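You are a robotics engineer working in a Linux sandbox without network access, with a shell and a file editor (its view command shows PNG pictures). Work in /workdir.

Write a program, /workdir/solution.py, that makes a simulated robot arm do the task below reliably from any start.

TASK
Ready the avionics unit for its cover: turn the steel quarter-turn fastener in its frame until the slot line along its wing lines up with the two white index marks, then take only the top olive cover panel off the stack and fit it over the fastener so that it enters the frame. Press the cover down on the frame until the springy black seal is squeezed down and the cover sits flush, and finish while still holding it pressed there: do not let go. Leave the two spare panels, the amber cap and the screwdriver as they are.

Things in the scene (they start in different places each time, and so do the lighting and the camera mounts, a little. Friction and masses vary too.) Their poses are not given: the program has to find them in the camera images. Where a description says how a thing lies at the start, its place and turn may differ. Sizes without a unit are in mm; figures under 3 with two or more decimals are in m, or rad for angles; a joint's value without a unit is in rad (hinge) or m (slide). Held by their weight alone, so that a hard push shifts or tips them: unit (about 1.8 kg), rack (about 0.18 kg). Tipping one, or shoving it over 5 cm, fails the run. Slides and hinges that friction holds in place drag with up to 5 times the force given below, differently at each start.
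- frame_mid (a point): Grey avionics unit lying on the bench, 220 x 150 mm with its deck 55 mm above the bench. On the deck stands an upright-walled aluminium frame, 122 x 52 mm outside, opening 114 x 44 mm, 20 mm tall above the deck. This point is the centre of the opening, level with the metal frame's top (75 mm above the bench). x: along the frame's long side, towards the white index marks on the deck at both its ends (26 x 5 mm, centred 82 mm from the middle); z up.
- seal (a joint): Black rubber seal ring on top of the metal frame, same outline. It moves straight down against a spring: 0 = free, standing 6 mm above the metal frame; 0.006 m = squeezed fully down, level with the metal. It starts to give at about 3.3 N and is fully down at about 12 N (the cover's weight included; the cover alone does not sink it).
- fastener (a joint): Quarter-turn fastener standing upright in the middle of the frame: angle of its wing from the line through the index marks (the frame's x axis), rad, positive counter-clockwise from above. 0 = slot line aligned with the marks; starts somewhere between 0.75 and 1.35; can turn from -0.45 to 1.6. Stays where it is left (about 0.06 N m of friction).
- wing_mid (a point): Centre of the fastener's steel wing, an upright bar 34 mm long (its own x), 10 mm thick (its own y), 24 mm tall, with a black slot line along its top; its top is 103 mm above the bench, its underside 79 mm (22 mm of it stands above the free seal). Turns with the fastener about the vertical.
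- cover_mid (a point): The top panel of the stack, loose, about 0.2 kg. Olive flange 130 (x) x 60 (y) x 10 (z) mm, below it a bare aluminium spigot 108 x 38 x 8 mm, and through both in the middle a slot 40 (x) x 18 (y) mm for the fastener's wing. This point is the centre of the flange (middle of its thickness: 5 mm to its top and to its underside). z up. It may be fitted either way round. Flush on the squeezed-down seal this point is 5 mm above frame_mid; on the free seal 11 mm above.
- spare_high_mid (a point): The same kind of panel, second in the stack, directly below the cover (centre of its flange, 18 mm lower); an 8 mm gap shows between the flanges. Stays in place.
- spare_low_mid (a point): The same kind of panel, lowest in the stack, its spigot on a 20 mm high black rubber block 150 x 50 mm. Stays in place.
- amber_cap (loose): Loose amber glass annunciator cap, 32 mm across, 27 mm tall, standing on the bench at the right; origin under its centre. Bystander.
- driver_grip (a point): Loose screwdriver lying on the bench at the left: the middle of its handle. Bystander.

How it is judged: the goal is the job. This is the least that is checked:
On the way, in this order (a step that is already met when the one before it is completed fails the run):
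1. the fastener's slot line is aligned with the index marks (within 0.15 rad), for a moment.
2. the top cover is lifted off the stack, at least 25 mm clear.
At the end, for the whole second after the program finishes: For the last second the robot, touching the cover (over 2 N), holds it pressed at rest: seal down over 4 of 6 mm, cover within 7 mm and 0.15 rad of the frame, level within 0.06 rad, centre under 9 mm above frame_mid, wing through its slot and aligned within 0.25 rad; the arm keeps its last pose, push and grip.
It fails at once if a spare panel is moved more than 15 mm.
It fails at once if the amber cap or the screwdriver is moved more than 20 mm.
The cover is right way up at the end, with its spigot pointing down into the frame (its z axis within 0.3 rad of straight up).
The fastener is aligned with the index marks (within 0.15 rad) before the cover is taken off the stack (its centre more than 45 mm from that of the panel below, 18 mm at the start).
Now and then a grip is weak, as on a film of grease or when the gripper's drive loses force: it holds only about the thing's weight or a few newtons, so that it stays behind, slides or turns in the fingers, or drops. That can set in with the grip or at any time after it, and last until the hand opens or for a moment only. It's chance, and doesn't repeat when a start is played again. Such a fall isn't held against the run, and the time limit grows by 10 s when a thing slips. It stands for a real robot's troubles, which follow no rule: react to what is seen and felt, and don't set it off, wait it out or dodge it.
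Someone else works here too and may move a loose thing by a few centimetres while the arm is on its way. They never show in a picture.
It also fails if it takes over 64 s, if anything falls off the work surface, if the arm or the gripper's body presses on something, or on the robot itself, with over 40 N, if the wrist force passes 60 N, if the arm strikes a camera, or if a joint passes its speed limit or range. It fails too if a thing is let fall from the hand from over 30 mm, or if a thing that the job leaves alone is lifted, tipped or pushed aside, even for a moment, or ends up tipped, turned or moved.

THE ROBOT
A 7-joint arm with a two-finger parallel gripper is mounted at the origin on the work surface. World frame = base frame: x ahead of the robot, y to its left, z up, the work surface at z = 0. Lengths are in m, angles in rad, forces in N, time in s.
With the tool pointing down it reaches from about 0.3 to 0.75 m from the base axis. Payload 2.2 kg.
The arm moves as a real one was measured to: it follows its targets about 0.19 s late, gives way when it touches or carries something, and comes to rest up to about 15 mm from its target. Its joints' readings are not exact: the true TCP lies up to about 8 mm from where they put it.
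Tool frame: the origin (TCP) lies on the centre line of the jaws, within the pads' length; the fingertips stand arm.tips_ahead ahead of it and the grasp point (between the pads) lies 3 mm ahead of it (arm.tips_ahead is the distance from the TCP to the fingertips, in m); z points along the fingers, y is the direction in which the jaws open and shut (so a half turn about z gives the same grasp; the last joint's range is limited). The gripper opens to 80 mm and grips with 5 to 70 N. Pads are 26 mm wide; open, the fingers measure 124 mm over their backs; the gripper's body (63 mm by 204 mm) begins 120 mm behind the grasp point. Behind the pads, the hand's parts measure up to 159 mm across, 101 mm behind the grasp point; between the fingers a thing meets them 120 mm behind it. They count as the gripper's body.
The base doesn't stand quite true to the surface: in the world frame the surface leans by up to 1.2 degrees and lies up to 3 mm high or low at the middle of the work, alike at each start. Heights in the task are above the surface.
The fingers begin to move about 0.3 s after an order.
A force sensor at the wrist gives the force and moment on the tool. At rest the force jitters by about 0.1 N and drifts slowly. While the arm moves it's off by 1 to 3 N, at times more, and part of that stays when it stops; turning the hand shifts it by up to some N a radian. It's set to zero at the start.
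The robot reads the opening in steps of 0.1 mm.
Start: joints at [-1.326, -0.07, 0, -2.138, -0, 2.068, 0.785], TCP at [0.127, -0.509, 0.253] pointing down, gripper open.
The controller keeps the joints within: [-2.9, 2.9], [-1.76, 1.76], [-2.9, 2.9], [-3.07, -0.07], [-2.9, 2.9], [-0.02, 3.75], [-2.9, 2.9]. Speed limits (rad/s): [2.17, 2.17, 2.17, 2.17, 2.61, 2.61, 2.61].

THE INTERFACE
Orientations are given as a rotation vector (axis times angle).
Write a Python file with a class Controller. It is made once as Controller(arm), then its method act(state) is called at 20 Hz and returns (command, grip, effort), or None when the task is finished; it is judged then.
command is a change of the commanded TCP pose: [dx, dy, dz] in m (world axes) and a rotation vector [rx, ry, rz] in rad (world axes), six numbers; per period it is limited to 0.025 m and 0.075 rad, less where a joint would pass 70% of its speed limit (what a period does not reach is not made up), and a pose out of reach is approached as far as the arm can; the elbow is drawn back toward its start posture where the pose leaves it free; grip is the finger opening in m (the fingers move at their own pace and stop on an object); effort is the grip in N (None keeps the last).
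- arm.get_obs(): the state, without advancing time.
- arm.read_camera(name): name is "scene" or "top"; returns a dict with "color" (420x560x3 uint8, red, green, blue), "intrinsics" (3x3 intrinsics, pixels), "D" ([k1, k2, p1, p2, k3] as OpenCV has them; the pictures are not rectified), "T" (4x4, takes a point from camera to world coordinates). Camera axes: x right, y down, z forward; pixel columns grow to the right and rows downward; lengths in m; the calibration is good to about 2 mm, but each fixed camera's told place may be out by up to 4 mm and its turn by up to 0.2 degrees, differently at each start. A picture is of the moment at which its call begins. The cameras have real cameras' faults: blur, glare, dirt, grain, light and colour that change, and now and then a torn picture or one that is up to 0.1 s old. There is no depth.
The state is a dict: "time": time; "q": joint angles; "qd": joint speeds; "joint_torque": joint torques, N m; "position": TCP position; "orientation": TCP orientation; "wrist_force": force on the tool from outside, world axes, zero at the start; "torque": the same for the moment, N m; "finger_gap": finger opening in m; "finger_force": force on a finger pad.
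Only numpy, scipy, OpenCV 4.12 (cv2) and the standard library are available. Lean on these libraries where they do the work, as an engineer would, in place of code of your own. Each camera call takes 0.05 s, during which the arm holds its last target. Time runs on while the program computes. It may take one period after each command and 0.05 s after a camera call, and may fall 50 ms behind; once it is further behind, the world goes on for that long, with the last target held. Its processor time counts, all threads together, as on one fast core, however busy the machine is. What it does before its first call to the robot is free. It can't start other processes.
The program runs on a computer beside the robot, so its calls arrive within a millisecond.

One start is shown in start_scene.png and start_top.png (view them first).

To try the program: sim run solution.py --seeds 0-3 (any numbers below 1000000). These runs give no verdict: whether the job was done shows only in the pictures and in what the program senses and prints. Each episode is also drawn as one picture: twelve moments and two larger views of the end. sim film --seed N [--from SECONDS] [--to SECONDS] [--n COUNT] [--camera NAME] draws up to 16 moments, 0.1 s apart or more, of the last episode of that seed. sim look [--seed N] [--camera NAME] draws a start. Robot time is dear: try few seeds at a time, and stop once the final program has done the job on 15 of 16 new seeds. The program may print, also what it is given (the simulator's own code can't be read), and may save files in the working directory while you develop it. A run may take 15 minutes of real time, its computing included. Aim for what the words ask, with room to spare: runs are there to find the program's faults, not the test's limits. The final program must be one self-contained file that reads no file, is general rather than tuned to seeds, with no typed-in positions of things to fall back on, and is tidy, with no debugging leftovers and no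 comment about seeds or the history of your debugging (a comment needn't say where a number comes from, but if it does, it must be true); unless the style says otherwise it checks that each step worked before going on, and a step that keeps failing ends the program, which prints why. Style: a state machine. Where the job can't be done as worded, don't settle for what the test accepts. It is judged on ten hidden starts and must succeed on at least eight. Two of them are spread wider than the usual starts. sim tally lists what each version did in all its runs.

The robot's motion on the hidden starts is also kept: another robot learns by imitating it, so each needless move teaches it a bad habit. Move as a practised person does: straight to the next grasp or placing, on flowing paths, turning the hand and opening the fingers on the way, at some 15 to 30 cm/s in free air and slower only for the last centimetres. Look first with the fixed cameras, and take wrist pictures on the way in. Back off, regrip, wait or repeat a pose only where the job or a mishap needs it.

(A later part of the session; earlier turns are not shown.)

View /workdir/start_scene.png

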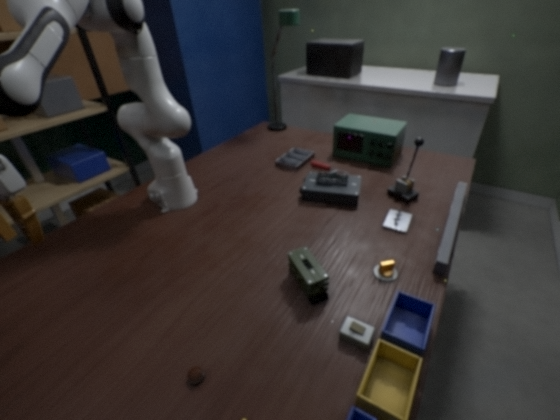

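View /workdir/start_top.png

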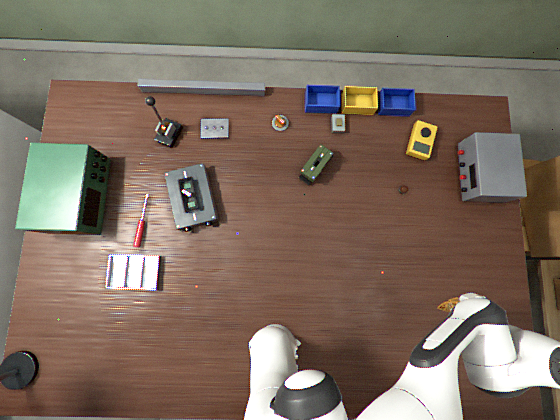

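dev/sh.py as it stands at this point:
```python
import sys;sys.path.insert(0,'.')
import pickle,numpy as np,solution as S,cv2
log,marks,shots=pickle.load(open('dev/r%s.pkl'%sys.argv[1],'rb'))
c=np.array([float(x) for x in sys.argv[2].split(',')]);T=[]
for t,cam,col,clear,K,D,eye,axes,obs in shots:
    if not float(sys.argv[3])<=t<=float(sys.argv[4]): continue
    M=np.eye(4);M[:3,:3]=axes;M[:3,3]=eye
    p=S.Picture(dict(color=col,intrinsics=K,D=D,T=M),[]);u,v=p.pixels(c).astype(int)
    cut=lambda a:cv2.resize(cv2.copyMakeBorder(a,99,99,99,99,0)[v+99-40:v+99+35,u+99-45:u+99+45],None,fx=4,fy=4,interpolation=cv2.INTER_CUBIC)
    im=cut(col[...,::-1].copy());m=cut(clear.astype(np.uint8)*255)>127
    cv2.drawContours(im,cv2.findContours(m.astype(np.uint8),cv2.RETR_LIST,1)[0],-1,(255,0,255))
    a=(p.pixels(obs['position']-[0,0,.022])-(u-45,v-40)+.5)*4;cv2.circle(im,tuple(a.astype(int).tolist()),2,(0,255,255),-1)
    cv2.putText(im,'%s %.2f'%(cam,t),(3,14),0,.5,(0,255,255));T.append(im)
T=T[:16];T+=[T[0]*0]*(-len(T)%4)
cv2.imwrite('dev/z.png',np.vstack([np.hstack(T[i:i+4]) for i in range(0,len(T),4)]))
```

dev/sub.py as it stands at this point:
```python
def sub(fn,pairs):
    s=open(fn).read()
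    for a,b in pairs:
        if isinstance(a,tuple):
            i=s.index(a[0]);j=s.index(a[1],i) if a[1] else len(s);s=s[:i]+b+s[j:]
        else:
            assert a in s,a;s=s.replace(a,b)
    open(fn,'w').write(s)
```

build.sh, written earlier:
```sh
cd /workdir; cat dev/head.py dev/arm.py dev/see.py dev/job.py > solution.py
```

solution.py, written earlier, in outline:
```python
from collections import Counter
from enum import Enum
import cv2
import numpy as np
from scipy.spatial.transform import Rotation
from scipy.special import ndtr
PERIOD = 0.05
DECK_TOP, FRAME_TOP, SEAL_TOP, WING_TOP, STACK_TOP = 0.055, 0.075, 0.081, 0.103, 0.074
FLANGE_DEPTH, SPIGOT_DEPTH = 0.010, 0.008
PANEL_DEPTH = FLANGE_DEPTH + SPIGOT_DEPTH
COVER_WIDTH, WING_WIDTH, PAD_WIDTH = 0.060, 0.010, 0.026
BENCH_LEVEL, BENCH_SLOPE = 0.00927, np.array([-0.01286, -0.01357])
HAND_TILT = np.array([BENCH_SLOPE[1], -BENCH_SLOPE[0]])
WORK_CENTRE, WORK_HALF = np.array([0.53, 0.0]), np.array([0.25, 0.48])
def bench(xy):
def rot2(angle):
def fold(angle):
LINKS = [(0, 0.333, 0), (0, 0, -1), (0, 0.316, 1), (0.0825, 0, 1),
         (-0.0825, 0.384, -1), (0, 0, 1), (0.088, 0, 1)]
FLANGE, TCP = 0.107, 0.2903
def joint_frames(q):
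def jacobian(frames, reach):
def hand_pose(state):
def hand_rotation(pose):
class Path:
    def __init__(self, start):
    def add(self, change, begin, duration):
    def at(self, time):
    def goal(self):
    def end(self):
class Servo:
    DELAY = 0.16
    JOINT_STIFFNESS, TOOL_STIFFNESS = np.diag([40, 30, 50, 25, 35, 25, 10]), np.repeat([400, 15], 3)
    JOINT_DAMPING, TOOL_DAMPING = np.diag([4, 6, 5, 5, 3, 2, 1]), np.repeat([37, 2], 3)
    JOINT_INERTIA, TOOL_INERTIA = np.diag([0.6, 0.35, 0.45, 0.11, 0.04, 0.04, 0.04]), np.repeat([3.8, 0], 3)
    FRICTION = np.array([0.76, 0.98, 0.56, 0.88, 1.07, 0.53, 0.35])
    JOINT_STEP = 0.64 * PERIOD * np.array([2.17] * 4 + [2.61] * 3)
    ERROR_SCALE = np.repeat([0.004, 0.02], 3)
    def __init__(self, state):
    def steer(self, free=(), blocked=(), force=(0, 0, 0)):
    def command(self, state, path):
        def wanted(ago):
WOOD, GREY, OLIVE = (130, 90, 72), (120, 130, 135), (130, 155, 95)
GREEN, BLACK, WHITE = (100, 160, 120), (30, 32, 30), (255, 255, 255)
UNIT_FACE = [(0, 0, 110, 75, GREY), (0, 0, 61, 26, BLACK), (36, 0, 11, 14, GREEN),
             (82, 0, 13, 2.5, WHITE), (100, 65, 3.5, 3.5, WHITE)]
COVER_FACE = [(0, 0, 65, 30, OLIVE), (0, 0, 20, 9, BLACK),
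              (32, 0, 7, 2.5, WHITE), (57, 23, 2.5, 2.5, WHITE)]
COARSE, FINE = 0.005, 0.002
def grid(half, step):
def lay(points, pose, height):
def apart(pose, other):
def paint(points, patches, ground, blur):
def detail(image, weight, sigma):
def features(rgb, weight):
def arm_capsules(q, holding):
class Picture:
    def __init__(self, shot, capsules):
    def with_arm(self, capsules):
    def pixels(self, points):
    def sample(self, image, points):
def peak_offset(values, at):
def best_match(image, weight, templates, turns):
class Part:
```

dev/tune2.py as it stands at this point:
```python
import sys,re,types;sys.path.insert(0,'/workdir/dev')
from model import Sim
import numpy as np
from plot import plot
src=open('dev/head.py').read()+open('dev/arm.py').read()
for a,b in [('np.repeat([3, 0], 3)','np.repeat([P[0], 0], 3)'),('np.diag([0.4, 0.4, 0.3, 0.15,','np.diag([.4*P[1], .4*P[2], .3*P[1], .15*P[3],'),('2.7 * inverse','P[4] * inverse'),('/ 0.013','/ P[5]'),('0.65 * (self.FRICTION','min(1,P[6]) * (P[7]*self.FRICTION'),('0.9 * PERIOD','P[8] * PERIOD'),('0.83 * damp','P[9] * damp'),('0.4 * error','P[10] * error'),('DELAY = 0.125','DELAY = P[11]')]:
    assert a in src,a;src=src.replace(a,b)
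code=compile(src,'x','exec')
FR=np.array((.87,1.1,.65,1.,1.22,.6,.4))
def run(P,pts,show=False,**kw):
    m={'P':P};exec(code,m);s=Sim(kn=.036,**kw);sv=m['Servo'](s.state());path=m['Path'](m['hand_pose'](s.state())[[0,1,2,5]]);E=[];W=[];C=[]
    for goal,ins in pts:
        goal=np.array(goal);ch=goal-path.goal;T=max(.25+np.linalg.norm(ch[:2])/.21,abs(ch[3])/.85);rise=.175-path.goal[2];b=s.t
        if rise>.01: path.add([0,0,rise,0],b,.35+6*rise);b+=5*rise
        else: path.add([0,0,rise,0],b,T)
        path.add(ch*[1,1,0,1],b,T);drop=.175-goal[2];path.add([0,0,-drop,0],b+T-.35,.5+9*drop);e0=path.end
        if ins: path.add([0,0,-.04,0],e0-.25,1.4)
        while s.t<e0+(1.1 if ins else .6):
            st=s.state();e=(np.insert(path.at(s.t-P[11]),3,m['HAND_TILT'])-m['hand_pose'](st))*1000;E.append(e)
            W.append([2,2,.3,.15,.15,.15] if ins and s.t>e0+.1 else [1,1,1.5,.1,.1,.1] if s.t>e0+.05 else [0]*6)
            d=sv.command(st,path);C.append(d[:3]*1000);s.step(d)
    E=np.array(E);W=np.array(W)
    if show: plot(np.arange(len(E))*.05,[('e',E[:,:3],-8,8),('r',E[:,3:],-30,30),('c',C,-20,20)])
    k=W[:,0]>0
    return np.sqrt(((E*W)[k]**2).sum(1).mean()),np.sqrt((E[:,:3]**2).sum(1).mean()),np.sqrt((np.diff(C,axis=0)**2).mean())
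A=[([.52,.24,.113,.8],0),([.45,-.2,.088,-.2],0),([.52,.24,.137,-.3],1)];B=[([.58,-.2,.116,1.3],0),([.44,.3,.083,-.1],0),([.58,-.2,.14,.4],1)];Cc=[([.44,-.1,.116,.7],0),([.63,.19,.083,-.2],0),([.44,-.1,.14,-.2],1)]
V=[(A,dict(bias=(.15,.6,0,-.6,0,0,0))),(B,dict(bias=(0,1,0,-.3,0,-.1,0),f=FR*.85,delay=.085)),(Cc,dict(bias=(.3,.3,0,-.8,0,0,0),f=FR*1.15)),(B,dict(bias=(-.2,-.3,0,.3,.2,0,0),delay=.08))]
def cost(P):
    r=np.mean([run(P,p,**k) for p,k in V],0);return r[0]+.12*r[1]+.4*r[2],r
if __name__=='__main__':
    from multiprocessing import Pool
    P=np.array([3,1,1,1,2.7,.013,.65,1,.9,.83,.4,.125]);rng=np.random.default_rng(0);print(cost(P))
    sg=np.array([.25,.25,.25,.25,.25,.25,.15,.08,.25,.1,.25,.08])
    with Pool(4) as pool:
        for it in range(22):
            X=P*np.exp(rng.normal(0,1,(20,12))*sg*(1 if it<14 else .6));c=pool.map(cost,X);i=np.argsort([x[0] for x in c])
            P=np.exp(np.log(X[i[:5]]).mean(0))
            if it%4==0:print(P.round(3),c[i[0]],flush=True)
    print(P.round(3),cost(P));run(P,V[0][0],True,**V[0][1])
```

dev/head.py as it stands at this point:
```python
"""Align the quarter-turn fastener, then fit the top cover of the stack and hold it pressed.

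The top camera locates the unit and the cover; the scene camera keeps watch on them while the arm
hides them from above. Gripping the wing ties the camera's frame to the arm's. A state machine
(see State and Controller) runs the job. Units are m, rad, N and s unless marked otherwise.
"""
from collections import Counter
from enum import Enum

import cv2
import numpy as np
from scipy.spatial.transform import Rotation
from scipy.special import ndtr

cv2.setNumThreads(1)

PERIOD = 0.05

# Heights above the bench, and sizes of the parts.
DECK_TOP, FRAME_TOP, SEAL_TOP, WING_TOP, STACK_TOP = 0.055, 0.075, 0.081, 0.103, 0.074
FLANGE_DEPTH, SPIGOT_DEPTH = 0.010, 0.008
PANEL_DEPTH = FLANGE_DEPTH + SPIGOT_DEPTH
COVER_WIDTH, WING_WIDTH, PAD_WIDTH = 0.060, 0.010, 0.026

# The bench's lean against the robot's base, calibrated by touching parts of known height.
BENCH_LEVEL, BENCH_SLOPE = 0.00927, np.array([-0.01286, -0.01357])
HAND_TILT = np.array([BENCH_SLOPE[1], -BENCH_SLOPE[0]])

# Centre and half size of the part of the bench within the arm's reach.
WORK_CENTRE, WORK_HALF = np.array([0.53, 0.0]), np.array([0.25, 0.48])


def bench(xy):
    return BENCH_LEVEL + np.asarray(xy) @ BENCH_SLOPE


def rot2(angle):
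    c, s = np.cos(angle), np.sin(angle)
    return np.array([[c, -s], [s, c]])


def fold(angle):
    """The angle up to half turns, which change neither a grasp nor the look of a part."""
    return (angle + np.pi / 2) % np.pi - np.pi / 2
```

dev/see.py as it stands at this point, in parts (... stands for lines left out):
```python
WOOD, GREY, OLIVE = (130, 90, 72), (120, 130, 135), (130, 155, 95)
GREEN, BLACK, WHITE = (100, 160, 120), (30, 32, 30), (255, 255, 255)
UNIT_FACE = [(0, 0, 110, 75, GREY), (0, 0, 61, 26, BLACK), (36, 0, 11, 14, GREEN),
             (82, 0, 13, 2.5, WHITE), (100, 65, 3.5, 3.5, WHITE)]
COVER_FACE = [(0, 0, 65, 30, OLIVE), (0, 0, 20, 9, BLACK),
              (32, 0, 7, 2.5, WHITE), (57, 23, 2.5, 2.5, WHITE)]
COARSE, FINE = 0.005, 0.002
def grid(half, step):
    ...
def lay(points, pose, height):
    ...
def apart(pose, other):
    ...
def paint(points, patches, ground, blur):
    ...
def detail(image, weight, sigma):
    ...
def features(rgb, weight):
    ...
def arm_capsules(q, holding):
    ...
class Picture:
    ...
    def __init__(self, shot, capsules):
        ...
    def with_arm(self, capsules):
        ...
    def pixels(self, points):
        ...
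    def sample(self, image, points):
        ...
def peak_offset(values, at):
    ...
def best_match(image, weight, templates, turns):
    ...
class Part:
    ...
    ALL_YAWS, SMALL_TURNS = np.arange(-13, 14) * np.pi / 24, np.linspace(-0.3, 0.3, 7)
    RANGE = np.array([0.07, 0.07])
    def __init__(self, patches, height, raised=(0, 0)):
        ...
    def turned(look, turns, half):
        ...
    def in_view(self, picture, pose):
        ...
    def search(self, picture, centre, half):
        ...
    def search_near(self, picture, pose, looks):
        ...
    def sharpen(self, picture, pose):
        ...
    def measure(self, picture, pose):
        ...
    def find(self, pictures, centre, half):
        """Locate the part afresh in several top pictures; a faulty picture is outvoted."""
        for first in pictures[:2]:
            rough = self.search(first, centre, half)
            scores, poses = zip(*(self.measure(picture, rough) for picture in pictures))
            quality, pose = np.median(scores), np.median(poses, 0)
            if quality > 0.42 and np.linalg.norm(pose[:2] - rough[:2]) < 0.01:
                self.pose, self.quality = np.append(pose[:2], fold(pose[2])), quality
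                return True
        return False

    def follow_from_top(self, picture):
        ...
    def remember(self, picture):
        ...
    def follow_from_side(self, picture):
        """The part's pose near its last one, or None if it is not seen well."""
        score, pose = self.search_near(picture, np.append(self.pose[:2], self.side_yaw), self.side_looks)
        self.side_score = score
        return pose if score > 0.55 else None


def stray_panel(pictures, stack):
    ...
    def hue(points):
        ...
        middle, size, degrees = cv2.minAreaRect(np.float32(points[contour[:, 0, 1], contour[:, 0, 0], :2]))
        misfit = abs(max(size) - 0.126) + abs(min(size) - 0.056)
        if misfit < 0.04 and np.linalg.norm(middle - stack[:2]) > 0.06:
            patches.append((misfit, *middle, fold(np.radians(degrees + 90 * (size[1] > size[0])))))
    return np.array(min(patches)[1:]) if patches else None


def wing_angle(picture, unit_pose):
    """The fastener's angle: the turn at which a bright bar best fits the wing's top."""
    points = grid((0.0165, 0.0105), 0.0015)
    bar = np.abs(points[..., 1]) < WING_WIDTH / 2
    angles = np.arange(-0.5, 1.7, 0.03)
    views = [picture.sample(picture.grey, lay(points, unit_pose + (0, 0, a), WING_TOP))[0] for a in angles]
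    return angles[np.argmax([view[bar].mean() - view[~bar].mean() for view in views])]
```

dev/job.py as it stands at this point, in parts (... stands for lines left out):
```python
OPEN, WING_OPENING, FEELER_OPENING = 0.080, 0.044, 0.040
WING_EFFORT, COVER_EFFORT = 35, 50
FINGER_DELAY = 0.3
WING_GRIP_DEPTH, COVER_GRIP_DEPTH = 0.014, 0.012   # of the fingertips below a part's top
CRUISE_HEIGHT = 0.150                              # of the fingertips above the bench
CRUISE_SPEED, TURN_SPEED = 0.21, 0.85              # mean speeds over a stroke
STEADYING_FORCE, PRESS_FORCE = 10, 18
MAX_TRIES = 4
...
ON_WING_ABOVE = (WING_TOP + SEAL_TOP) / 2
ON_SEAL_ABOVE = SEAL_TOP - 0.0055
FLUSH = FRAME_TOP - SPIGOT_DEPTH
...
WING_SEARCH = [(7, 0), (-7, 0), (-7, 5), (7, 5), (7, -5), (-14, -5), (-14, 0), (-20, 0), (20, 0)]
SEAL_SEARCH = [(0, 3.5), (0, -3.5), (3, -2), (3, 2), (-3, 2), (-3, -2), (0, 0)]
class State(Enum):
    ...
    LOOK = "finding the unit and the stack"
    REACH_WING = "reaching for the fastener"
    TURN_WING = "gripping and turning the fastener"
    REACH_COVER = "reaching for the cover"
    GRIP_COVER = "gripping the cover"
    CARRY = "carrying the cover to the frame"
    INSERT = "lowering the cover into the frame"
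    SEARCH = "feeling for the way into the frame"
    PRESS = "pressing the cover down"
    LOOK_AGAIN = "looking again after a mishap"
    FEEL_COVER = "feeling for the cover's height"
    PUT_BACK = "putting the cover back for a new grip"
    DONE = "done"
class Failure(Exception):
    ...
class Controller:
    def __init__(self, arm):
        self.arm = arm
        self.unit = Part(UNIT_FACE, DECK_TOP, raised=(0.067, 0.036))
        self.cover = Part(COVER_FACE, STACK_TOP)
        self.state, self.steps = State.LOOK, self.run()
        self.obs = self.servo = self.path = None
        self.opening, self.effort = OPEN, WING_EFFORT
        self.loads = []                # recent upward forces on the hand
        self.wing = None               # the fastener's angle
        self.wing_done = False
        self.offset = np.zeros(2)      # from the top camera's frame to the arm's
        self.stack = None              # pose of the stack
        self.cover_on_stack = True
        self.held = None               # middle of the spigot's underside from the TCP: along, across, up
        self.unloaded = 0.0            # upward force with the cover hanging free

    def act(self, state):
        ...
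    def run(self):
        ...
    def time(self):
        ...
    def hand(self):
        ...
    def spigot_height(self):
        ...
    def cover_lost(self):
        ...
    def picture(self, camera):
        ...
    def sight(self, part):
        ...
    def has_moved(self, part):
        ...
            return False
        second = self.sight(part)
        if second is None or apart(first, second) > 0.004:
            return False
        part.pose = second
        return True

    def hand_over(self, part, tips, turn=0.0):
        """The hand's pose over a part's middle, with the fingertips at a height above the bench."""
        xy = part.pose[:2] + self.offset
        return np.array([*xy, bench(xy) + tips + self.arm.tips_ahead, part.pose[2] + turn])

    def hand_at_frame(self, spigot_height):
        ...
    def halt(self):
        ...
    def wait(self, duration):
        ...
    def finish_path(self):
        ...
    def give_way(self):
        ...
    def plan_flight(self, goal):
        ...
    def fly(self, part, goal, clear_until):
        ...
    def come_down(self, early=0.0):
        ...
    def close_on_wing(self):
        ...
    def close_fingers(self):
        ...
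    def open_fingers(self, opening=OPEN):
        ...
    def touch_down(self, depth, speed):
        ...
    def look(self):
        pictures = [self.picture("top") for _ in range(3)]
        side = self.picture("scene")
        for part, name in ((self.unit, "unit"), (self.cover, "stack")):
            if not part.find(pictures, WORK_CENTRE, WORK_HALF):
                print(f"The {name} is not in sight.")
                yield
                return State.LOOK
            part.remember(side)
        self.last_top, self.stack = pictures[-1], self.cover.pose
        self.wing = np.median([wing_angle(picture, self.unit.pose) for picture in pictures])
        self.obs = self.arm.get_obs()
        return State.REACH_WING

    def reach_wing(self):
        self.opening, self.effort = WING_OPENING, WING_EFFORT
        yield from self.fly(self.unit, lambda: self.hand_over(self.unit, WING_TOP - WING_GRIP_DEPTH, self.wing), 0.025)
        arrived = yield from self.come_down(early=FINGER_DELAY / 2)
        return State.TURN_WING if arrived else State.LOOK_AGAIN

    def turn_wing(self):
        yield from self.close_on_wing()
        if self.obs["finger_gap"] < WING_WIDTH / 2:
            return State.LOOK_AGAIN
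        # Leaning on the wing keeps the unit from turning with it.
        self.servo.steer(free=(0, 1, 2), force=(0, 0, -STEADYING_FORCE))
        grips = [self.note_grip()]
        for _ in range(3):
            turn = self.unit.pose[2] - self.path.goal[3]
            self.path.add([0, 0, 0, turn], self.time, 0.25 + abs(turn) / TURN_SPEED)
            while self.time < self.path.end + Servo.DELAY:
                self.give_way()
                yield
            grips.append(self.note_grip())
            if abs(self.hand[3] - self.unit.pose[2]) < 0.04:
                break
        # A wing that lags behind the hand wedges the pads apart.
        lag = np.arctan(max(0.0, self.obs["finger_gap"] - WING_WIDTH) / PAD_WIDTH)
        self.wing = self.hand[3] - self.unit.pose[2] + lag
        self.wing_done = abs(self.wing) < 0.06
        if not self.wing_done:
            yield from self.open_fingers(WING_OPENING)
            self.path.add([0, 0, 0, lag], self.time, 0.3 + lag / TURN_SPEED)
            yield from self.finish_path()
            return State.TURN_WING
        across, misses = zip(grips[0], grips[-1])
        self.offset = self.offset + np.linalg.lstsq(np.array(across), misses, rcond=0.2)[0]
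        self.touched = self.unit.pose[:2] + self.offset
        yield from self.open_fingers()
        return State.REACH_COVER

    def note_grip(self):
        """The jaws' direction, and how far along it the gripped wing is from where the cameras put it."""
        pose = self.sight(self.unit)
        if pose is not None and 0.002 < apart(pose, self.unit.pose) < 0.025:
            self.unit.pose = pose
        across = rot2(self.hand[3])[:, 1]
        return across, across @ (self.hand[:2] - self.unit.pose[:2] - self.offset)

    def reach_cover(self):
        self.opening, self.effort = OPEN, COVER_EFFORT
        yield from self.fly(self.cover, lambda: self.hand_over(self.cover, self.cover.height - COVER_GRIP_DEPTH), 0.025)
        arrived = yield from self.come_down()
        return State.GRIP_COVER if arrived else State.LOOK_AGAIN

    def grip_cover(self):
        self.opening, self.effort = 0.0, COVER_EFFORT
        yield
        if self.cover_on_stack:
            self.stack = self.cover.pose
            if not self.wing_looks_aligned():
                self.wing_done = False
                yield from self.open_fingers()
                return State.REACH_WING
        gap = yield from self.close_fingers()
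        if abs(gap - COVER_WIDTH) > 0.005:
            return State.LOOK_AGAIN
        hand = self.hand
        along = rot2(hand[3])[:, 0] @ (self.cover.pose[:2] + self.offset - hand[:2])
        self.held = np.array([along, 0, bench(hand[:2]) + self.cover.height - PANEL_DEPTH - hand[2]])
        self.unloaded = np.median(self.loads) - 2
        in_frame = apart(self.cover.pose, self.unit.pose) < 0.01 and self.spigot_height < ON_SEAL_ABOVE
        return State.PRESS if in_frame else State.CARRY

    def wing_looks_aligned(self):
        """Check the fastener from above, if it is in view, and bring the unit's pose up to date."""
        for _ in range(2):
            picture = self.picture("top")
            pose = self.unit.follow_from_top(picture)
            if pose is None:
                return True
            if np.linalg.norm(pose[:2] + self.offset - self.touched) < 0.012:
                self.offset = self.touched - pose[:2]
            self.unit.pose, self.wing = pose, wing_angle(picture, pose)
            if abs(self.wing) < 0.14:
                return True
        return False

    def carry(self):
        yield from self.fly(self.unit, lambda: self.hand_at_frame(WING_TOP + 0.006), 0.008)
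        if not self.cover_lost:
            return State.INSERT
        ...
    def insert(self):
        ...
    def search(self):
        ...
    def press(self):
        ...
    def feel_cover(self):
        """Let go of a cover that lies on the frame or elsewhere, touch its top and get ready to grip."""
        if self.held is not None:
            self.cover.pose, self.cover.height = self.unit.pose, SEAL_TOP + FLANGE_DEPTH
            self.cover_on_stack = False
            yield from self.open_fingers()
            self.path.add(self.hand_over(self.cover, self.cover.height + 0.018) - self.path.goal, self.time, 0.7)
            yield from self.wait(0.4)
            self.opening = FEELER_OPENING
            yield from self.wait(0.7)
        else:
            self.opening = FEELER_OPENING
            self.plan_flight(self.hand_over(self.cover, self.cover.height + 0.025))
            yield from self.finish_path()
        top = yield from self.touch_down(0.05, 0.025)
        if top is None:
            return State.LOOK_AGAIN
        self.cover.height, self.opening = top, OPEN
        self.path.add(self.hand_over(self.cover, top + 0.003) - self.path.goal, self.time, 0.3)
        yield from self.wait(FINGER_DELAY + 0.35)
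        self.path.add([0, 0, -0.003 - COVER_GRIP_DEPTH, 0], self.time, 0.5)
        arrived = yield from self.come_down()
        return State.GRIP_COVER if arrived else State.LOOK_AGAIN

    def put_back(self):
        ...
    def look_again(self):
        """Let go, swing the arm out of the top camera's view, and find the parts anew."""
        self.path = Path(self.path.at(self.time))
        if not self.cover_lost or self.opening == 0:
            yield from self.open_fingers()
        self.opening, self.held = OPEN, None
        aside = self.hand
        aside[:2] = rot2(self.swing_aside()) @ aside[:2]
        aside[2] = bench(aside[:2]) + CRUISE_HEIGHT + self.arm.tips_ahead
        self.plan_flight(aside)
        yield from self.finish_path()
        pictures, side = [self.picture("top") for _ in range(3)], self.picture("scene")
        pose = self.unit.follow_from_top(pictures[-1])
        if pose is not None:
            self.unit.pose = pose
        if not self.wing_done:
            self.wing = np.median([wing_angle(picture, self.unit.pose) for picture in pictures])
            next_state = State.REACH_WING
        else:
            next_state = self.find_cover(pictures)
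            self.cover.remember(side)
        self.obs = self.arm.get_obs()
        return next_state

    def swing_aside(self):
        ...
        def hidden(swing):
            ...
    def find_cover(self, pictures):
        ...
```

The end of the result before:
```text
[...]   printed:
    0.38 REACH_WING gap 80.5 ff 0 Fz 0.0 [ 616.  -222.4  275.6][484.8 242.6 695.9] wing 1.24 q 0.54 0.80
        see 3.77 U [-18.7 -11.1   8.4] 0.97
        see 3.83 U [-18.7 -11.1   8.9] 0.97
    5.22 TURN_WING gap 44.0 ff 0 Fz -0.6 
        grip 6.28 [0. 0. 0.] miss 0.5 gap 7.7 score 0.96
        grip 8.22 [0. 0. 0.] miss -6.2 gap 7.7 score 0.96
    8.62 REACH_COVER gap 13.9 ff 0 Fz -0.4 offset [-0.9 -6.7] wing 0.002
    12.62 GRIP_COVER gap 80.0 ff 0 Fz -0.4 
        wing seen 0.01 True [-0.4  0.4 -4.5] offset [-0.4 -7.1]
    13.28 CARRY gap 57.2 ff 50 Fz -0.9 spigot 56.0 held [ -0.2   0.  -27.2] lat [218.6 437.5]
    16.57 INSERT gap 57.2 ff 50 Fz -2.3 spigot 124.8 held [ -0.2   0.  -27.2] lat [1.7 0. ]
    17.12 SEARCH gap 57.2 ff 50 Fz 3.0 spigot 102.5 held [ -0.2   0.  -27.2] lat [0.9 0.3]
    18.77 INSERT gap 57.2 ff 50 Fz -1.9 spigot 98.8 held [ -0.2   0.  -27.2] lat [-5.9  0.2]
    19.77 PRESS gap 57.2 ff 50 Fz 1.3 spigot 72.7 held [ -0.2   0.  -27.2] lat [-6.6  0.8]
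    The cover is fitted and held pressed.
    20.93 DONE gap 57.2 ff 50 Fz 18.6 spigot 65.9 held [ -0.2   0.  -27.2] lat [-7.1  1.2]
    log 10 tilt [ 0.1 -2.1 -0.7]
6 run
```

```bash
cd /workdir; python3 dev/sh.py 7 .51,.165,.09 0.15 20; cat > dev/exp6.py <<'E'
import sys;sys.path.insert(0,'/workdir');sys.path.insert(0,'/workdir/dev')
import solution as S,numpy as np,cv2,pickle,os
np.set_printoptions(precision=2,suppress=True,linewidth=200)
class Controller(S.Controller):
    def run(s):
        yield from s.look();s.offset=np.array([.004,-.002]);s.effort=40;out=[];o=0;rng=np.random.default_rng(int(s.unit.pose[0]*1e4))
        cand=[np.array([x,y]) for x in(.40,.46,.56,.62) for y in(-.27,-.2,-.08,.08,.2,.27)]
        cand=[c for c in cand if np.linalg.norm(c-s.unit.pose[:2])>.2 and np.linalg.norm(c-s.stack[:2])>.15 and not(c[0]>.6 and -.25<c[1]<0)]
        pts=[cand[0]]
        while len(pts)<5: pts.append(max(cand,key=lambda c:min(np.linalg.norm(c-p) for p in pts)))
        name='/workdir/dev/cal%d.pkl'%int(s.unit.pose[0]*1e3)
        s.plan_flight(s.hand_over(s.cover,.062));yield from s.finish_path();yield from s.close_fingers()
        out.append(('g',s.cover.pose.copy(),s.hand,s.obs['q']))
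        for p in pts:
            s.cover.pose=np.array([*p,rng.uniform(-.4,.4)]);s.cover.height=.018
            s.plan_flight(s.hand_over(s.cover,.011));yield from s.finish_path();yield from s.touch_down(.012,.02)
            s.opening=.08;yield from s.wait(.25);h,q=s.hand,s.obs['q'];yield from s.wait(.2)
            a=s.hand;a[:2]=S.rot2(s.swing_aside())@a[:2];a[2]=.175;s.plan_flight(a)
            while s.time<s.path.end-.6: yield
            P=[s.picture('top') for i in range(2)];r=s.cover.measure(P[0],s.cover.pose);r2=s.cover.measure(P[1],s.cover.pose);s.obs=s.arm.get_obs()
            out.append(('p',(r[1]+r2[1])/2,h,q));print('%.1f'%s.time,p,round(r[0],2),(h[[0,1,3]]-r[1])*1000,(r2[1]-r[1])*1000);pickle.dump(out,open(name,'wb'))
            if s.time>53: break
            g=h.copy();g[2]=S.bench(g[:2])+.028;s.plan_flight(g);yield from s.finish_path();yield from s.close_fingers()
            out.append(('g',out[-1][1],s.hand,s.obs['q']));pickle.dump(out,open(name,'wb'))
E
sim run dev/exp6.py --seeds 0,7,1 | grep -v drawn
```

View /workdir/dev/z.png

```text
seed 0: ran (54.63 s, 0.28 s of it while the program computed)
  peaks (forces smoothed over 0.04 s; joint_speed as a share of its limit): {'wrist_N': 9.71, 'joint_speed': 0.36}
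  printed:
    11.2 [0.4  0.08] 0.81 [ 4.82 -2.24 -9.34] [-0.01 -0.09  0.93]
    22.6 [ 0.62 -0.27] 0.89 [  3.69  -8.58 -13.55] [ 0.02 -0.01  0.13]
    32.9 [ 0.56 -0.08] 0.89 [ 4.84 -5.86 -2.23] [-0.04  0.16  3.96]
    43.5 [0.4  0.08] 0.82 [ 4.87 -2.56 -7.34] [ 0.02 -0.08  0.85]
    53.3 [0.4  0.08] 0.82 [ 5.49 -2.52 -4.42] [0.04 0.01 0.16]
seed 7: ran (55.48 s, 0.28 s of it while the program computed)
  peaks (forces smoothed over 0.04 s; joint_speed as a share of its limit): {'wrist_N': 10.56, 'joint_speed': 0.46}
  printed:
    12.4 [0.4  0.08] 0.87 [ 3.42  2.19 -2.96] [-0.01 -0.02 -0.7 ]
    23.2 [0.62 0.27] 0.86 [ 4.66  0.49 -0.95] [ 0.05 -0.01  0.71]
    33.8 [0.4  0.27] 0.89 [ 3.05  2.12 -0.94] [-0.01  0.03  0.54]
    44.1 [0.4 0.2] 0.86 [2.69 2.21 3.48] [ 0.04  0.   -0.61]
    54.2 [0.46 0.27] 0.85 [ 3.05  2.13 -2.21] [-0.02 -0.03 -0.13]
seed 1: ran (57.61 s, 0.26 s of it while the program computed)
  peaks (forces smoothed over 0.04 s; joint_speed as a share of its limit): {'wrist_N': 10.09, 'joint_speed': 0.41}
  printed:
    14.0 [ 0.4  -0.08] 0.9 [ 1.58 -8.17  3.46] [-0.01 -0.03 -0.25]
    25.3 [0.62 0.27] 0.86 [ 5.04 -8.61 -4.59] [ 0.01  0.01 -0.54]
    35.6 [0.56 0.08] 0.9 [  2.85 -10.01   1.68] [ 0.02 -0.03 -0.54]
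    45.8 [0.4  0.08] 0.91 [ 1.49 -6.46  2.13] [ 0.01 -0.01 -0.41]
    56.3 [0.56 0.2 ] 0.86 [ 3.7  -9.49 -0.09] [-0.    0.05 -0.16]
3 run
```

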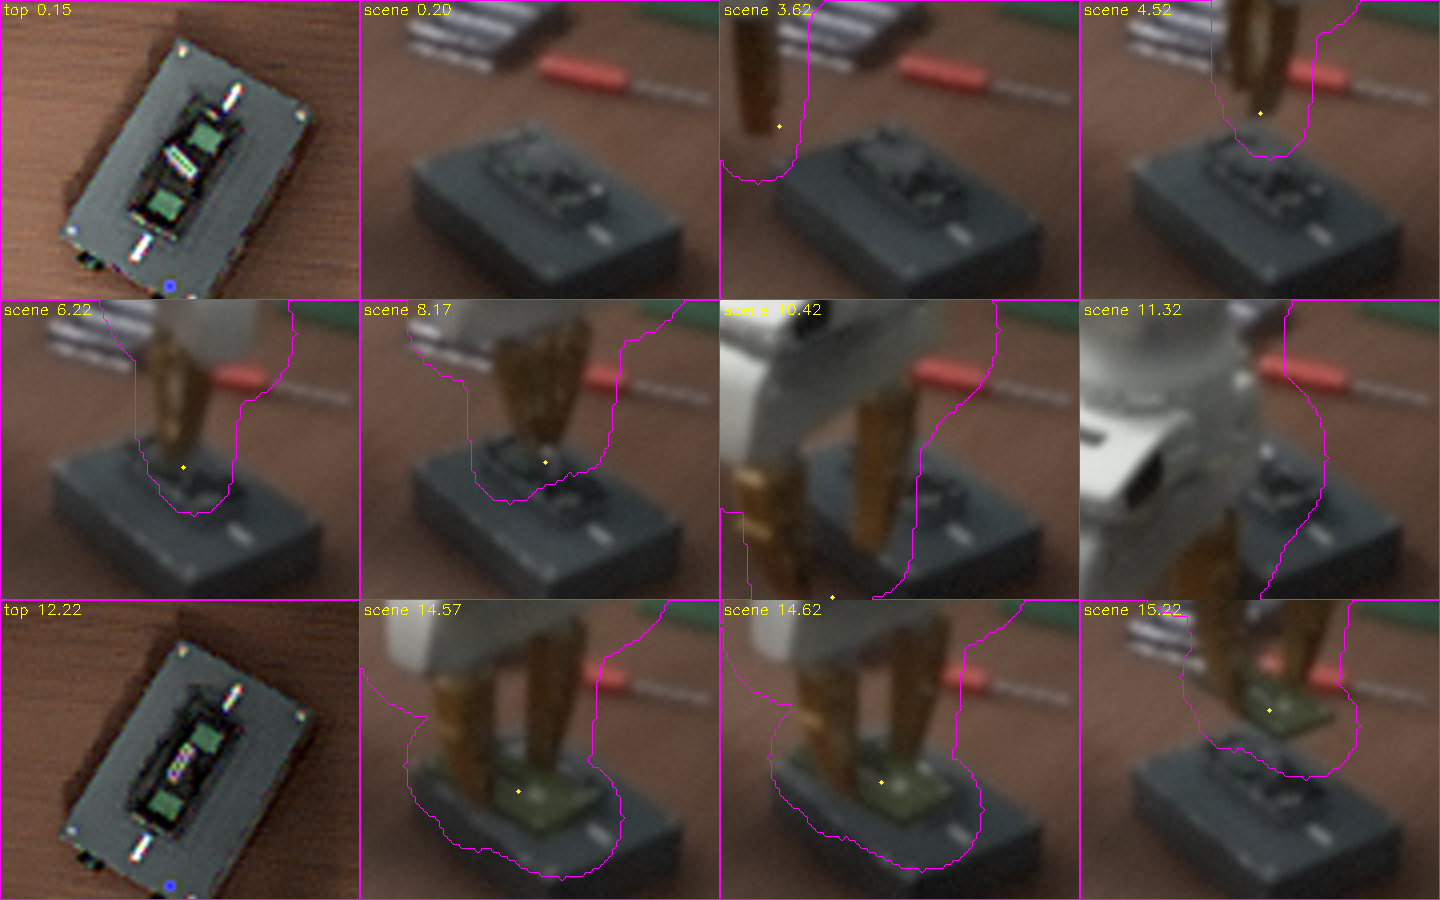

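```bash
cd /workdir; cat > dev/cal.py <<'E'
import sys;sys.path.insert(0,'.')
import pickle,glob,numpy as np,solution as S
np.set_printoptions(precision=1,suppress=True,linewidth=200)
F=sorted(glob.glob('dev/cal*.pkl'));print(F)
def fit(basis,nb,prior):
    A=[];b=[];N=nb+5*len(F)
    for e,f in enumerate(F):
        o=0;last=None
        for k,(kind,c,h,q) in enumerate(pickle.load(open(f,'rb'))):
            xh=S.rot2(h[3])[:,0];B=basis(h,q);r=c[:2]-(.31,.03)
            cam=np.array([[1,0,-r[1],r[0]],[0,1,r[0],r[1]]])
            if kind=='g' and k>0: o+=xh@(last[:2]-h[:2]);continue
            last=h
            M=np.zeros((2,N));M[:,:nb]=B;M[:,nb+5*e:nb+5*e+4]=cam;M[:,nb+5*e+4]=-xh;y=(h[:2]+xh*o-c[:2])*1000
            if k==0: M=(xh@M)[None];y=[xh@y]
            A+=list(M);b+=list(y)
    n=len(b);P=np.diag(.4/np.r_[prior,[3,3,2,2.5,50]*len(F)])
    A=np.vstack([A,P]);b=np.r_[b,np.zeros(N)];x=np.linalg.lstsq(A,b)[0];r=(A@x-b)
    print('x',x[:nb],'\n sd',np.sqrt(np.diag(np.linalg.inv(A.T@A)))[:nb]*.4,'\n cams',x[nb:].reshape(-1,5).tolist().__repr__()[:0],x[nb:],'rms',r[:n].std().round(2),'cost',(r@r/.16).round(1));return x
fit(lambda h,q:np.zeros((2,1)),1,[1])
x=fit(lambda h,q:S.jacobian(S.joint_frames(q),S.TCP)[:2],7,[6]*7)
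def pol(h,q):
    r=np.linalg.norm(h[:2]);u=h[:2]/r;t=np.array([-u[1],u[0]]);return np.array([u,u*(r-.53),t,t*(r-.53),S.rot2(h[3])[:,1]]).T
fit(pol,5,[6,20,6,20,2])
fit(lambda h,q:np.array([[1,0,h[0]-.53,h[1],0,0],[0,1,0,0,h[0]-.53,h[1]]]),6,[6,6,20,20,20,20])
E
python3 dev/cal.py
```

```text
['dev/cal450.pkl', 'dev/cal522.pkl', 'dev/cal581.pkl']
x [0.] 
 sd [1.] 
 cams  [ 2.1  2.1 -3.2  1.5 -1.   3.9 -2.6 -7.8  9.3  0.4  5.  -7.7 -6.3  4.5  3.5] rms 0.48 cost 104.9
x [ -2.   -0.6  -2.5   1.8 -13.8  10.4  -0. ] 
 sd [4.1 3.6 3.7 2.7 4.3 4.5 6. ] 
 cams  [ 0.2  2.8  0.7  1.9  1.8  0.1 -1.4  1.6  3.9  0.1  1.7 -5.7 -2.   3.   4.4] rms 0.23 cost 30.9
x [  5.3   3.7  -3.2 -12.8   0.2] 
 sd [1.1 1.9 0.8 1.7 0.6] 
 cams  [-0.2  2.2  1.3 -0.8  1.5 -0.3 -1.9  0.8  0.3 -0.   0.8 -6.4 -1.6  1.   3.9] rms 0.17 cost 14.5
x [  5.1  -4.9   4.8   4.6 -15.8   9.1] 
 sd [1.9 1.7 1.9 1.5 2.  1.9] 
 cams  [ 0.5  3.6  1.5  0.5  2.3  0.7 -0.1 -0.2 -1.6  0.6  0.  -4.7 -1.5  1.4  2.9] rms 0.22 cost 18.2
```

```bash
cd /workdir; python3 - <<'E'
import sys;sys.path.insert(0,'dev')
from sub import sub
sub('dev/head.py',[('# Centre and half','''# How far the arm's readings lie outward and to the left of the true TCP: (at zero reach, per metre),
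# calibrated by setting a panel down under the top camera.
OUTWARD_ERROR, LEFTWARD_ERROR = (0.0033, 0.0037), (0.0036, -0.0128)

# Centre and half'''),('def rot2(','''def as_read(xy):
    """What the arm reads when its TCP is truly at a point."""
    error = np.array([OUTWARD_ERROR, LEFTWARD_ERROR]) @ (1, np.linalg.norm(xy))
    return xy + rot2(np.arctan2(xy[1], xy[0])) @ error


def rot2(''')])
sub('dev/see.py',[('        return pose if score > 0.55 else None','        return pose if score > 0.72 and self.in_view(picture, pose) > 0.45 else None'),
('def wing_angle(picture, unit_pose):','def wing_angle(picture, unit_pose, limits=(-0.45, 1.6)):'),('np.arange(-0.5, 1.7, 0.03)','np.arange(*limits, 0.03)')])
sub('dev/job.py',[('''    def hand_over(''','''    def middle(self, part):
        """A part's middle as the arm reads it."""
        return as_read(part.pose[:2]) + self.offset

    def hand_over('''),('xy = part.pose[:2] + self.offset','xy = self.middle(part)'),
('self.touched = self.unit.pose[:2] + self.offset','self.touched = np.append(self.middle(self.unit), self.hand[3])'),
('self.hand[:2] - self.unit.pose[:2] - self.offset','self.hand[:2] - self.middle(self.unit)'),
('self.cover.pose[:2] + self.offset - hand[:2]','self.middle(self.cover) - hand[:2]'),
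(('            if np.linalg.norm(pose[:2] + self.offset','        return False\n\n    def carry'),'''            self.unit.pose, self.wing = pose, wing_angle(picture, pose)
            correction = self.touched[:2] - self.middle(self.unit)
            if np.linalg.norm(correction) < 0.012:
                self.offset = self.offset + correction
            # The picture gives the wing's angle roughly, but shows exactly whether the unit has turned.
            unit_turned = abs(self.touched[2] - pose[2]) > 0.08
            if abs(self.wing) < (0.08 if unit_turned else 0.25):
                return True
'''),
('''wing_angle(picture, self.unit.pose) for picture in pictures])
        self.obs''','''wing_angle(picture, self.unit.pose, (0.55, 1.55)) for picture in pictures])
        self.obs'''),
('''self.come_down()
        return State.GRIP_COVER if arrived else State.LOOK_AGAIN

    def grip''','''self.come_down(early=FINGER_DELAY / 2)
        return State.GRIP_COVER if arrived else State.LOOK_AGAIN

    def grip'''),
('''        if not self.cover_lost or self.opening == 0:
            yield from self.open_fingers()
        self.opening, self.held = OPEN, None
''','''        yield from self.open_fingers()
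'''),
('        self.stack = None ','        self.touched = None            # (x, y, yaw) at which the hand left the wing\n        self.last_top = None\n        self.stack = None '),
])
E
sh dev/build.sh; sim run dev/run.py --seeds 10-17 | grep -v drawn | grep -v -e printed -e TURN_W -e 'grip '
```

```text
seed 10: ran (18.54 s, 0.24 s of it while the program computed)
  peaks (forces smoothed over 0.04 s; joint_speed as a share of its limit): {'wrist_N': 15.98, 'joint_speed': 0.55}
    0.44 REACH_WING gap 80.5 ff 0 Fz 0.0 [ 636.7  157.5 -354.7][ 634.9 -153.4  761. ] wing 1.24 q 0.78 0.83
    8.84 REACH_COVER gap 13.9 ff 0 Fz 0.0 offset [0.3 1.4] wing 0.001
    11.89 GRIP_COVER gap 80.0 ff 0 Fz -0.4 
        wing seen -0.00 True [ 0.4  0.  -2.2] offset [-0.1  1.4]
    12.54 CARRY gap 57.2 ff 50 Fz 1.0 spigot 56.0 held [ -0.8   0.  -27.9] lat [-219.4 -223.6]
        see 14.04 U None 0.91
    14.94 INSERT gap 57.2 ff 50 Fz -2.2 spigot 124.7 held [ -0.8   0.  -27.9] lat [ 1.2 -2.4]
    16.19 PRESS gap 57.2 ff 50 Fz 0.9 spigot 73.6 held [ -0.8   0.  -27.9] lat [ 0.3 -0.5]
    The cover is fitted and held pressed.
    17.24 DONE gap 57.2 ff 50 Fz 16.3 spigot 66.9 held [ -0.8   0.  -27.9] lat [-0.3 -0.8]
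    log 11 tilt [ 2.5 -1.4 -0.6]
seed 11: ran (19.77 s, 0.27 s of it while the program computed)
  peaks (forces smoothed over 0.04 s; joint_speed as a share of its limit): {'wrist_N': 18.81, 'joint_speed': 0.39}
    0.47 REACH_WING gap 80.5 ff 0 Fz 0.0 [ 552.8  216.1 -470.9][ 520.2 -261.4 -844.6] wing 0.85 q 0.81 0.88
    8.42 REACH_COVER gap 13.9 ff 0 Fz -0.1 offset [4.5 0.5] wing 0.001
    12.27 GRIP_COVER gap 80.0 ff 0 Fz 0.3 
        wing seen 0.06 True [-0.   0.   0.8] offset [4.5 0.5]
    12.92 CARRY gap 57.2 ff 50 Fz 0.0 spigot 56.0 held [ -0.1   0.  -27.1] lat [ 336.  -346.3]
    16.12 INSERT gap 57.2 ff 50 Fz -2.0 spigot 126.0 held [ -0.1   0.  -27.1] lat [ 1.9 -0.9]
    17.37 PRESS gap 57.2 ff 50 Fz 1.7 spigot 73.2 held [ -0.1   0.  -27.1] lat [ 0.7 -0.1]
    The cover is fitted and held pressed.
    18.47 DONE gap 57.2 ff 50 Fz 18.5 spigot 66.9 held [ -0.1   0.  -27.1] lat [ 0.3 -0.6]
    log 13 tilt [ 1.3 -1.8  1.8]
seed 12: ran (18.87 s, 0.27 s of it while the program computed)
  peaks (forces smoothed over 0.04 s; joint_speed as a share of its limit): {'wrist_N': 18.99, 'joint_speed': 0.43}
    0.47 REACH_WING gap 80.5 ff 0 Fz 0.0 [ 493.9 -144.6 -323.5][425.2 342.  215.3] wing 1.30 q 0.76 0.86
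    7.37 REACH_COVER gap 13.9 ff 0 Fz 0.2 offset [-0.4 -1.6] wing 0.001
        see 10.62 C [ 0.2 -1.4 40.4] 0.97
    11.22 GRIP_COVER gap 80.0 ff 0 Fz -0.6 
        wing seen -0.03 True [-0.1 -0.   0.1] offset [-0.3 -1.6]
    11.87 CARRY gap 57.2 ff 50 Fz 0.1 spigot 56.0 held [ -0.6   0.  -27. ] lat [ 39.2 494.7]
    15.22 INSERT gap 57.2 ff 50 Fz -1.8 spigot 125.4 held [ -0.6   0.  -27. ] lat [1.8 1.8]
    16.47 PRESS gap 57.2 ff 50 Fz -2.1 spigot 73.0 held [ -0.6   0.  -27. ] lat [ 0.4 -0. ]
    The cover is fitted and held pressed.
    17.57 DONE gap 57.2 ff 50 Fz 16.6 spigot 65.9 held [ -0.6   0.  -27. ] lat [-0.1 -0.1]
    log 14 tilt [-0.8 -2.  -0.6]
seed 13: ran (18.59 s, 0.29 s of it while the program computed)
  peaks (forces smoothed over 0.04 s; joint_speed as a share of its limit): {'wrist_N': 18.86, 'joint_speed': 0.42}; upsets: ['unit was moved 32 mm at 2.1 s']
    0.49 REACH_WING gap 80.5 ff 0 Fz 0.0 [ 508.6 -234.2 -239. ][ 526.6  176.6 -562.6] wing 1.18 q 0.77 0.81
        see 2.44 U [-17.4 -27.1   0.4] 0.98
        see 2.49 U [-17.2 -27.1   0.9] 0.98
    7.19 REACH_COVER gap 14.0 ff 0 Fz 0.3 offset [-2.4 -0.4] wing 0.002
    10.79 GRIP_COVER gap 80.0 ff 0 Fz -0.6 
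        wing seen 0.12 True [-0.   0.3 -1.5] offset [-2.4 -0.7]
    11.44 CARRY gap 57.2 ff 50 Fz 0.2 spigot 56.0 held [ -0.7   0.  -27.1] lat [-203.6  393.5]
    14.54 INSERT gap 57.2 ff 50 Fz -2.7 spigot 125.3 held [ -0.7   0.  -27.1] lat [2.3 1.7]
    15.79 PRESS gap 57.2 ff 50 Fz 0.7 spigot 73.1 held [ -0.7   0.  -27.1] lat [ 0.4 -0.1]
    The cover is fitted and held pressed.
    17.29 DONE gap 57.2 ff 50 Fz 15.9 spigot 66.5 held [ -0.7   0.  -27.1] lat [-0.   0.1]
    log 12 tilt [-1.3 -1.5 -1.6]
seed 14: ran (19.17 s, 1.12 s of it while the program computed)
  peaks (forces smoothed over 0.04 s; joint_speed as a share of its limit): {'wrist_N': 18.05, 'joint_speed': 0.42}
    The unit is not in sight.
    0.20 LOOK gap 80.5 ff 0 Fz 0.0 
    The unit is not in sight.
    The unit is not in sight.
    2.07 REACH_WING gap 80.0 ff 0 Fz 0.1 [ 598.  -115.9  361.7][ 442.4  123.7 -182.4] wing 1.27 q 0.63 0.88
    9.72 REACH_COVER gap 13.9 ff 0 Fz -0.1 offset [ 1.5 -3. ] wing 0.001
        see 11.12 C None 0.77
    12.62 GRIP_COVER gap 80.0 ff 0 Fz 0.0 
        wing seen -0.03 True [ 0.  -0.2 -4.8] offset [ 1.5 -2.7]
    13.27 CARRY gap 57.2 ff 50 Fz -0.1 spigot 56.0 held [ -0.1   0.  -27.7] lat [-196.6  211.5]
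    15.57 INSERT gap 57.2 ff 50 Fz -2.0 spigot 124.3 held [ -0.1   0.  -27.7] lat [0.8 0.3]
    16.77 PRESS gap 57.2 ff 50 Fz -1.9 spigot 74.3 held [ -0.1   0.  -27.7] lat [ 0.2 -0.3]
    The cover is fitted and held pressed.
    17.87 DONE gap 57.2 ff 50 Fz 18.2 spigot 66.5 held [ -0.1   0.  -27.7] lat [-0.2  0. ]
    log 18 tilt [-2.3 -1.9 -1.4]
seed 15: ran (21.57 s, 0.33 s of it while the program computed)
  peaks (forces smoothed over 0.04 s; joint_speed as a share of its limit): {'wrist_N': 19.23, 'joint_speed': 0.42}
    0.53 REACH_WING gap 80.5 ff 0 Fz 0.0 [ 515.6  314.9 -456.6][ 537.5 -261.7   73.1] wing 1.30 q 0.81 0.81
    9.32 REACH_COVER gap 13.9 ff 0 Fz -0.1 offset [ 0.3 -2.1] wing 0.001
    13.68 GRIP_COVER gap 80.0 ff 0 Fz -0.2 
        wing seen 0.03 True [ 0.  -0.  -0.2] offset [ 0.3 -2.1]
    14.32 CARRY gap 57.2 ff 50 Fz -0.2 spigot 56.0 held [ -0.7   0.  -27. ] lat [ -25. -581.]
        see 16.93 U None 0.94
    17.98 INSERT gap 57.2 ff 50 Fz 0.2 spigot 127.0 held [ -0.7   0.  -27. ] lat [ 1.5 -0.4]
    19.18 PRESS gap 57.2 ff 50 Fz 1.4 spigot 74.5 held [ -0.7   0.  -27. ] lat [ 0.7 -0.2]
    The cover is fitted and held pressed.
    20.27 DONE gap 57.2 ff 50 Fz 18.7 spigot 67.5 held [ -0.7   0.  -27. ] lat [ 0.3 -0.8]
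    log 16 tilt [ 2.2 -0.9  1.7]
seed 16: ran (18.75 s, 0.35 s of it while the program computed)
  peaks (forces smoothed over 0.04 s; joint_speed as a share of its limit): {'wrist_N': 18.16, 'joint_speed': 0.39}; upsets: ['unit was moved 20 mm at 2.2 s']
    0.55 REACH_WING gap 80.5 ff 0 Fz 0.0 [ 566.2 -276.7 -155.1][526.1 246.5 726.6] wing 0.91 q 0.72 0.87
        see 2.50 U [19.7 -3.8 -4.6] 0.97
        see 2.55 U [19.7 -3.7 -5.3] 0.97
    6.90 REACH_COVER gap 14.0 ff 0 Fz -0.1 offset [3.1 4.1] wing 0.001
        see 9.35 C [ -0.6   0.6 -78.2] 0.89
    10.95 GRIP_COVER gap 80.0 ff 0 Fz 0.5 
        wing seen -0.00 True [ 0.8 -0.7  9.2] offset [2.3 4.8]
    11.60 CARRY gap 57.2 ff 50 Fz -0.2 spigot 56.0 held [ -0.3   0.  -27.3] lat [311.2 435.5]
    15.10 INSERT gap 57.2 ff 50 Fz -2.2 spigot 126.7 held [ -0.3   0.  -27.3] lat [0.7 0.6]
    16.30 PRESS gap 57.2 ff 50 Fz -2.9 spigot 74.2 held [ -0.3   0.  -27.3] lat [0.5 0.4]
    The cover is fitted and held pressed.
    17.45 DONE gap 57.2 ff 50 Fz 16.1 spigot 66.0 held [ -0.3   0.  -27.3] lat [0.2 0.6]
    log 15 tilt [-0.5 -1.9 -0.1]
seed 17: ran (17.52 s, 0.27 s of it while the program computed)
  peaks (forces smoothed over 0.04 s; joint_speed as a share of its limit): {'wrist_N': 19.22, 'joint_speed': 0.41}
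    0.47 REACH_WING gap 80.5 ff 0 Fz 0.0 [ 549.5   55.5 -133.3][ 562.3 -237.1  115.5] wing 1.00 q 0.82 0.85
    7.92 REACH_COVER gap 13.9 ff 0 Fz 0.2 offset [ 4.7 -5. ] wing 0.001
        see 10.27 C None 0.91
    10.87 GRIP_COVER gap 80.0 ff 0 Fz -0.3 
        wing seen -0.00 True [-0.1  0.1 -0.4] offset [ 4.8 -5. ]
    11.52 CARRY gap 57.2 ff 50 Fz 0.5 spigot 56.0 held [ -0.6   0.  -27.5] lat [ -23.  -294.8]
        see 12.97 U None 0.96
    13.82 INSERT gap 57.2 ff 50 Fz -1.5 spigot 128.0 held [ -0.6   0.  -27.5] lat [-0.7 -4.1]
    15.07 PRESS gap 57.2 ff 50 Fz 1.8 spigot 73.2 held [ -0.6   0.  -27.5] lat [ 0.2 -0.2]
    The cover is fitted and held pressed.
    16.22 DONE gap 57.2 ff 50 Fz 19.4 spigot 66.6 held [ -0.6   0.  -27.5] lat [-0.4 -0.3]
    log 17 tilt [ 0.8 -2.  -0.7]
8 run
```

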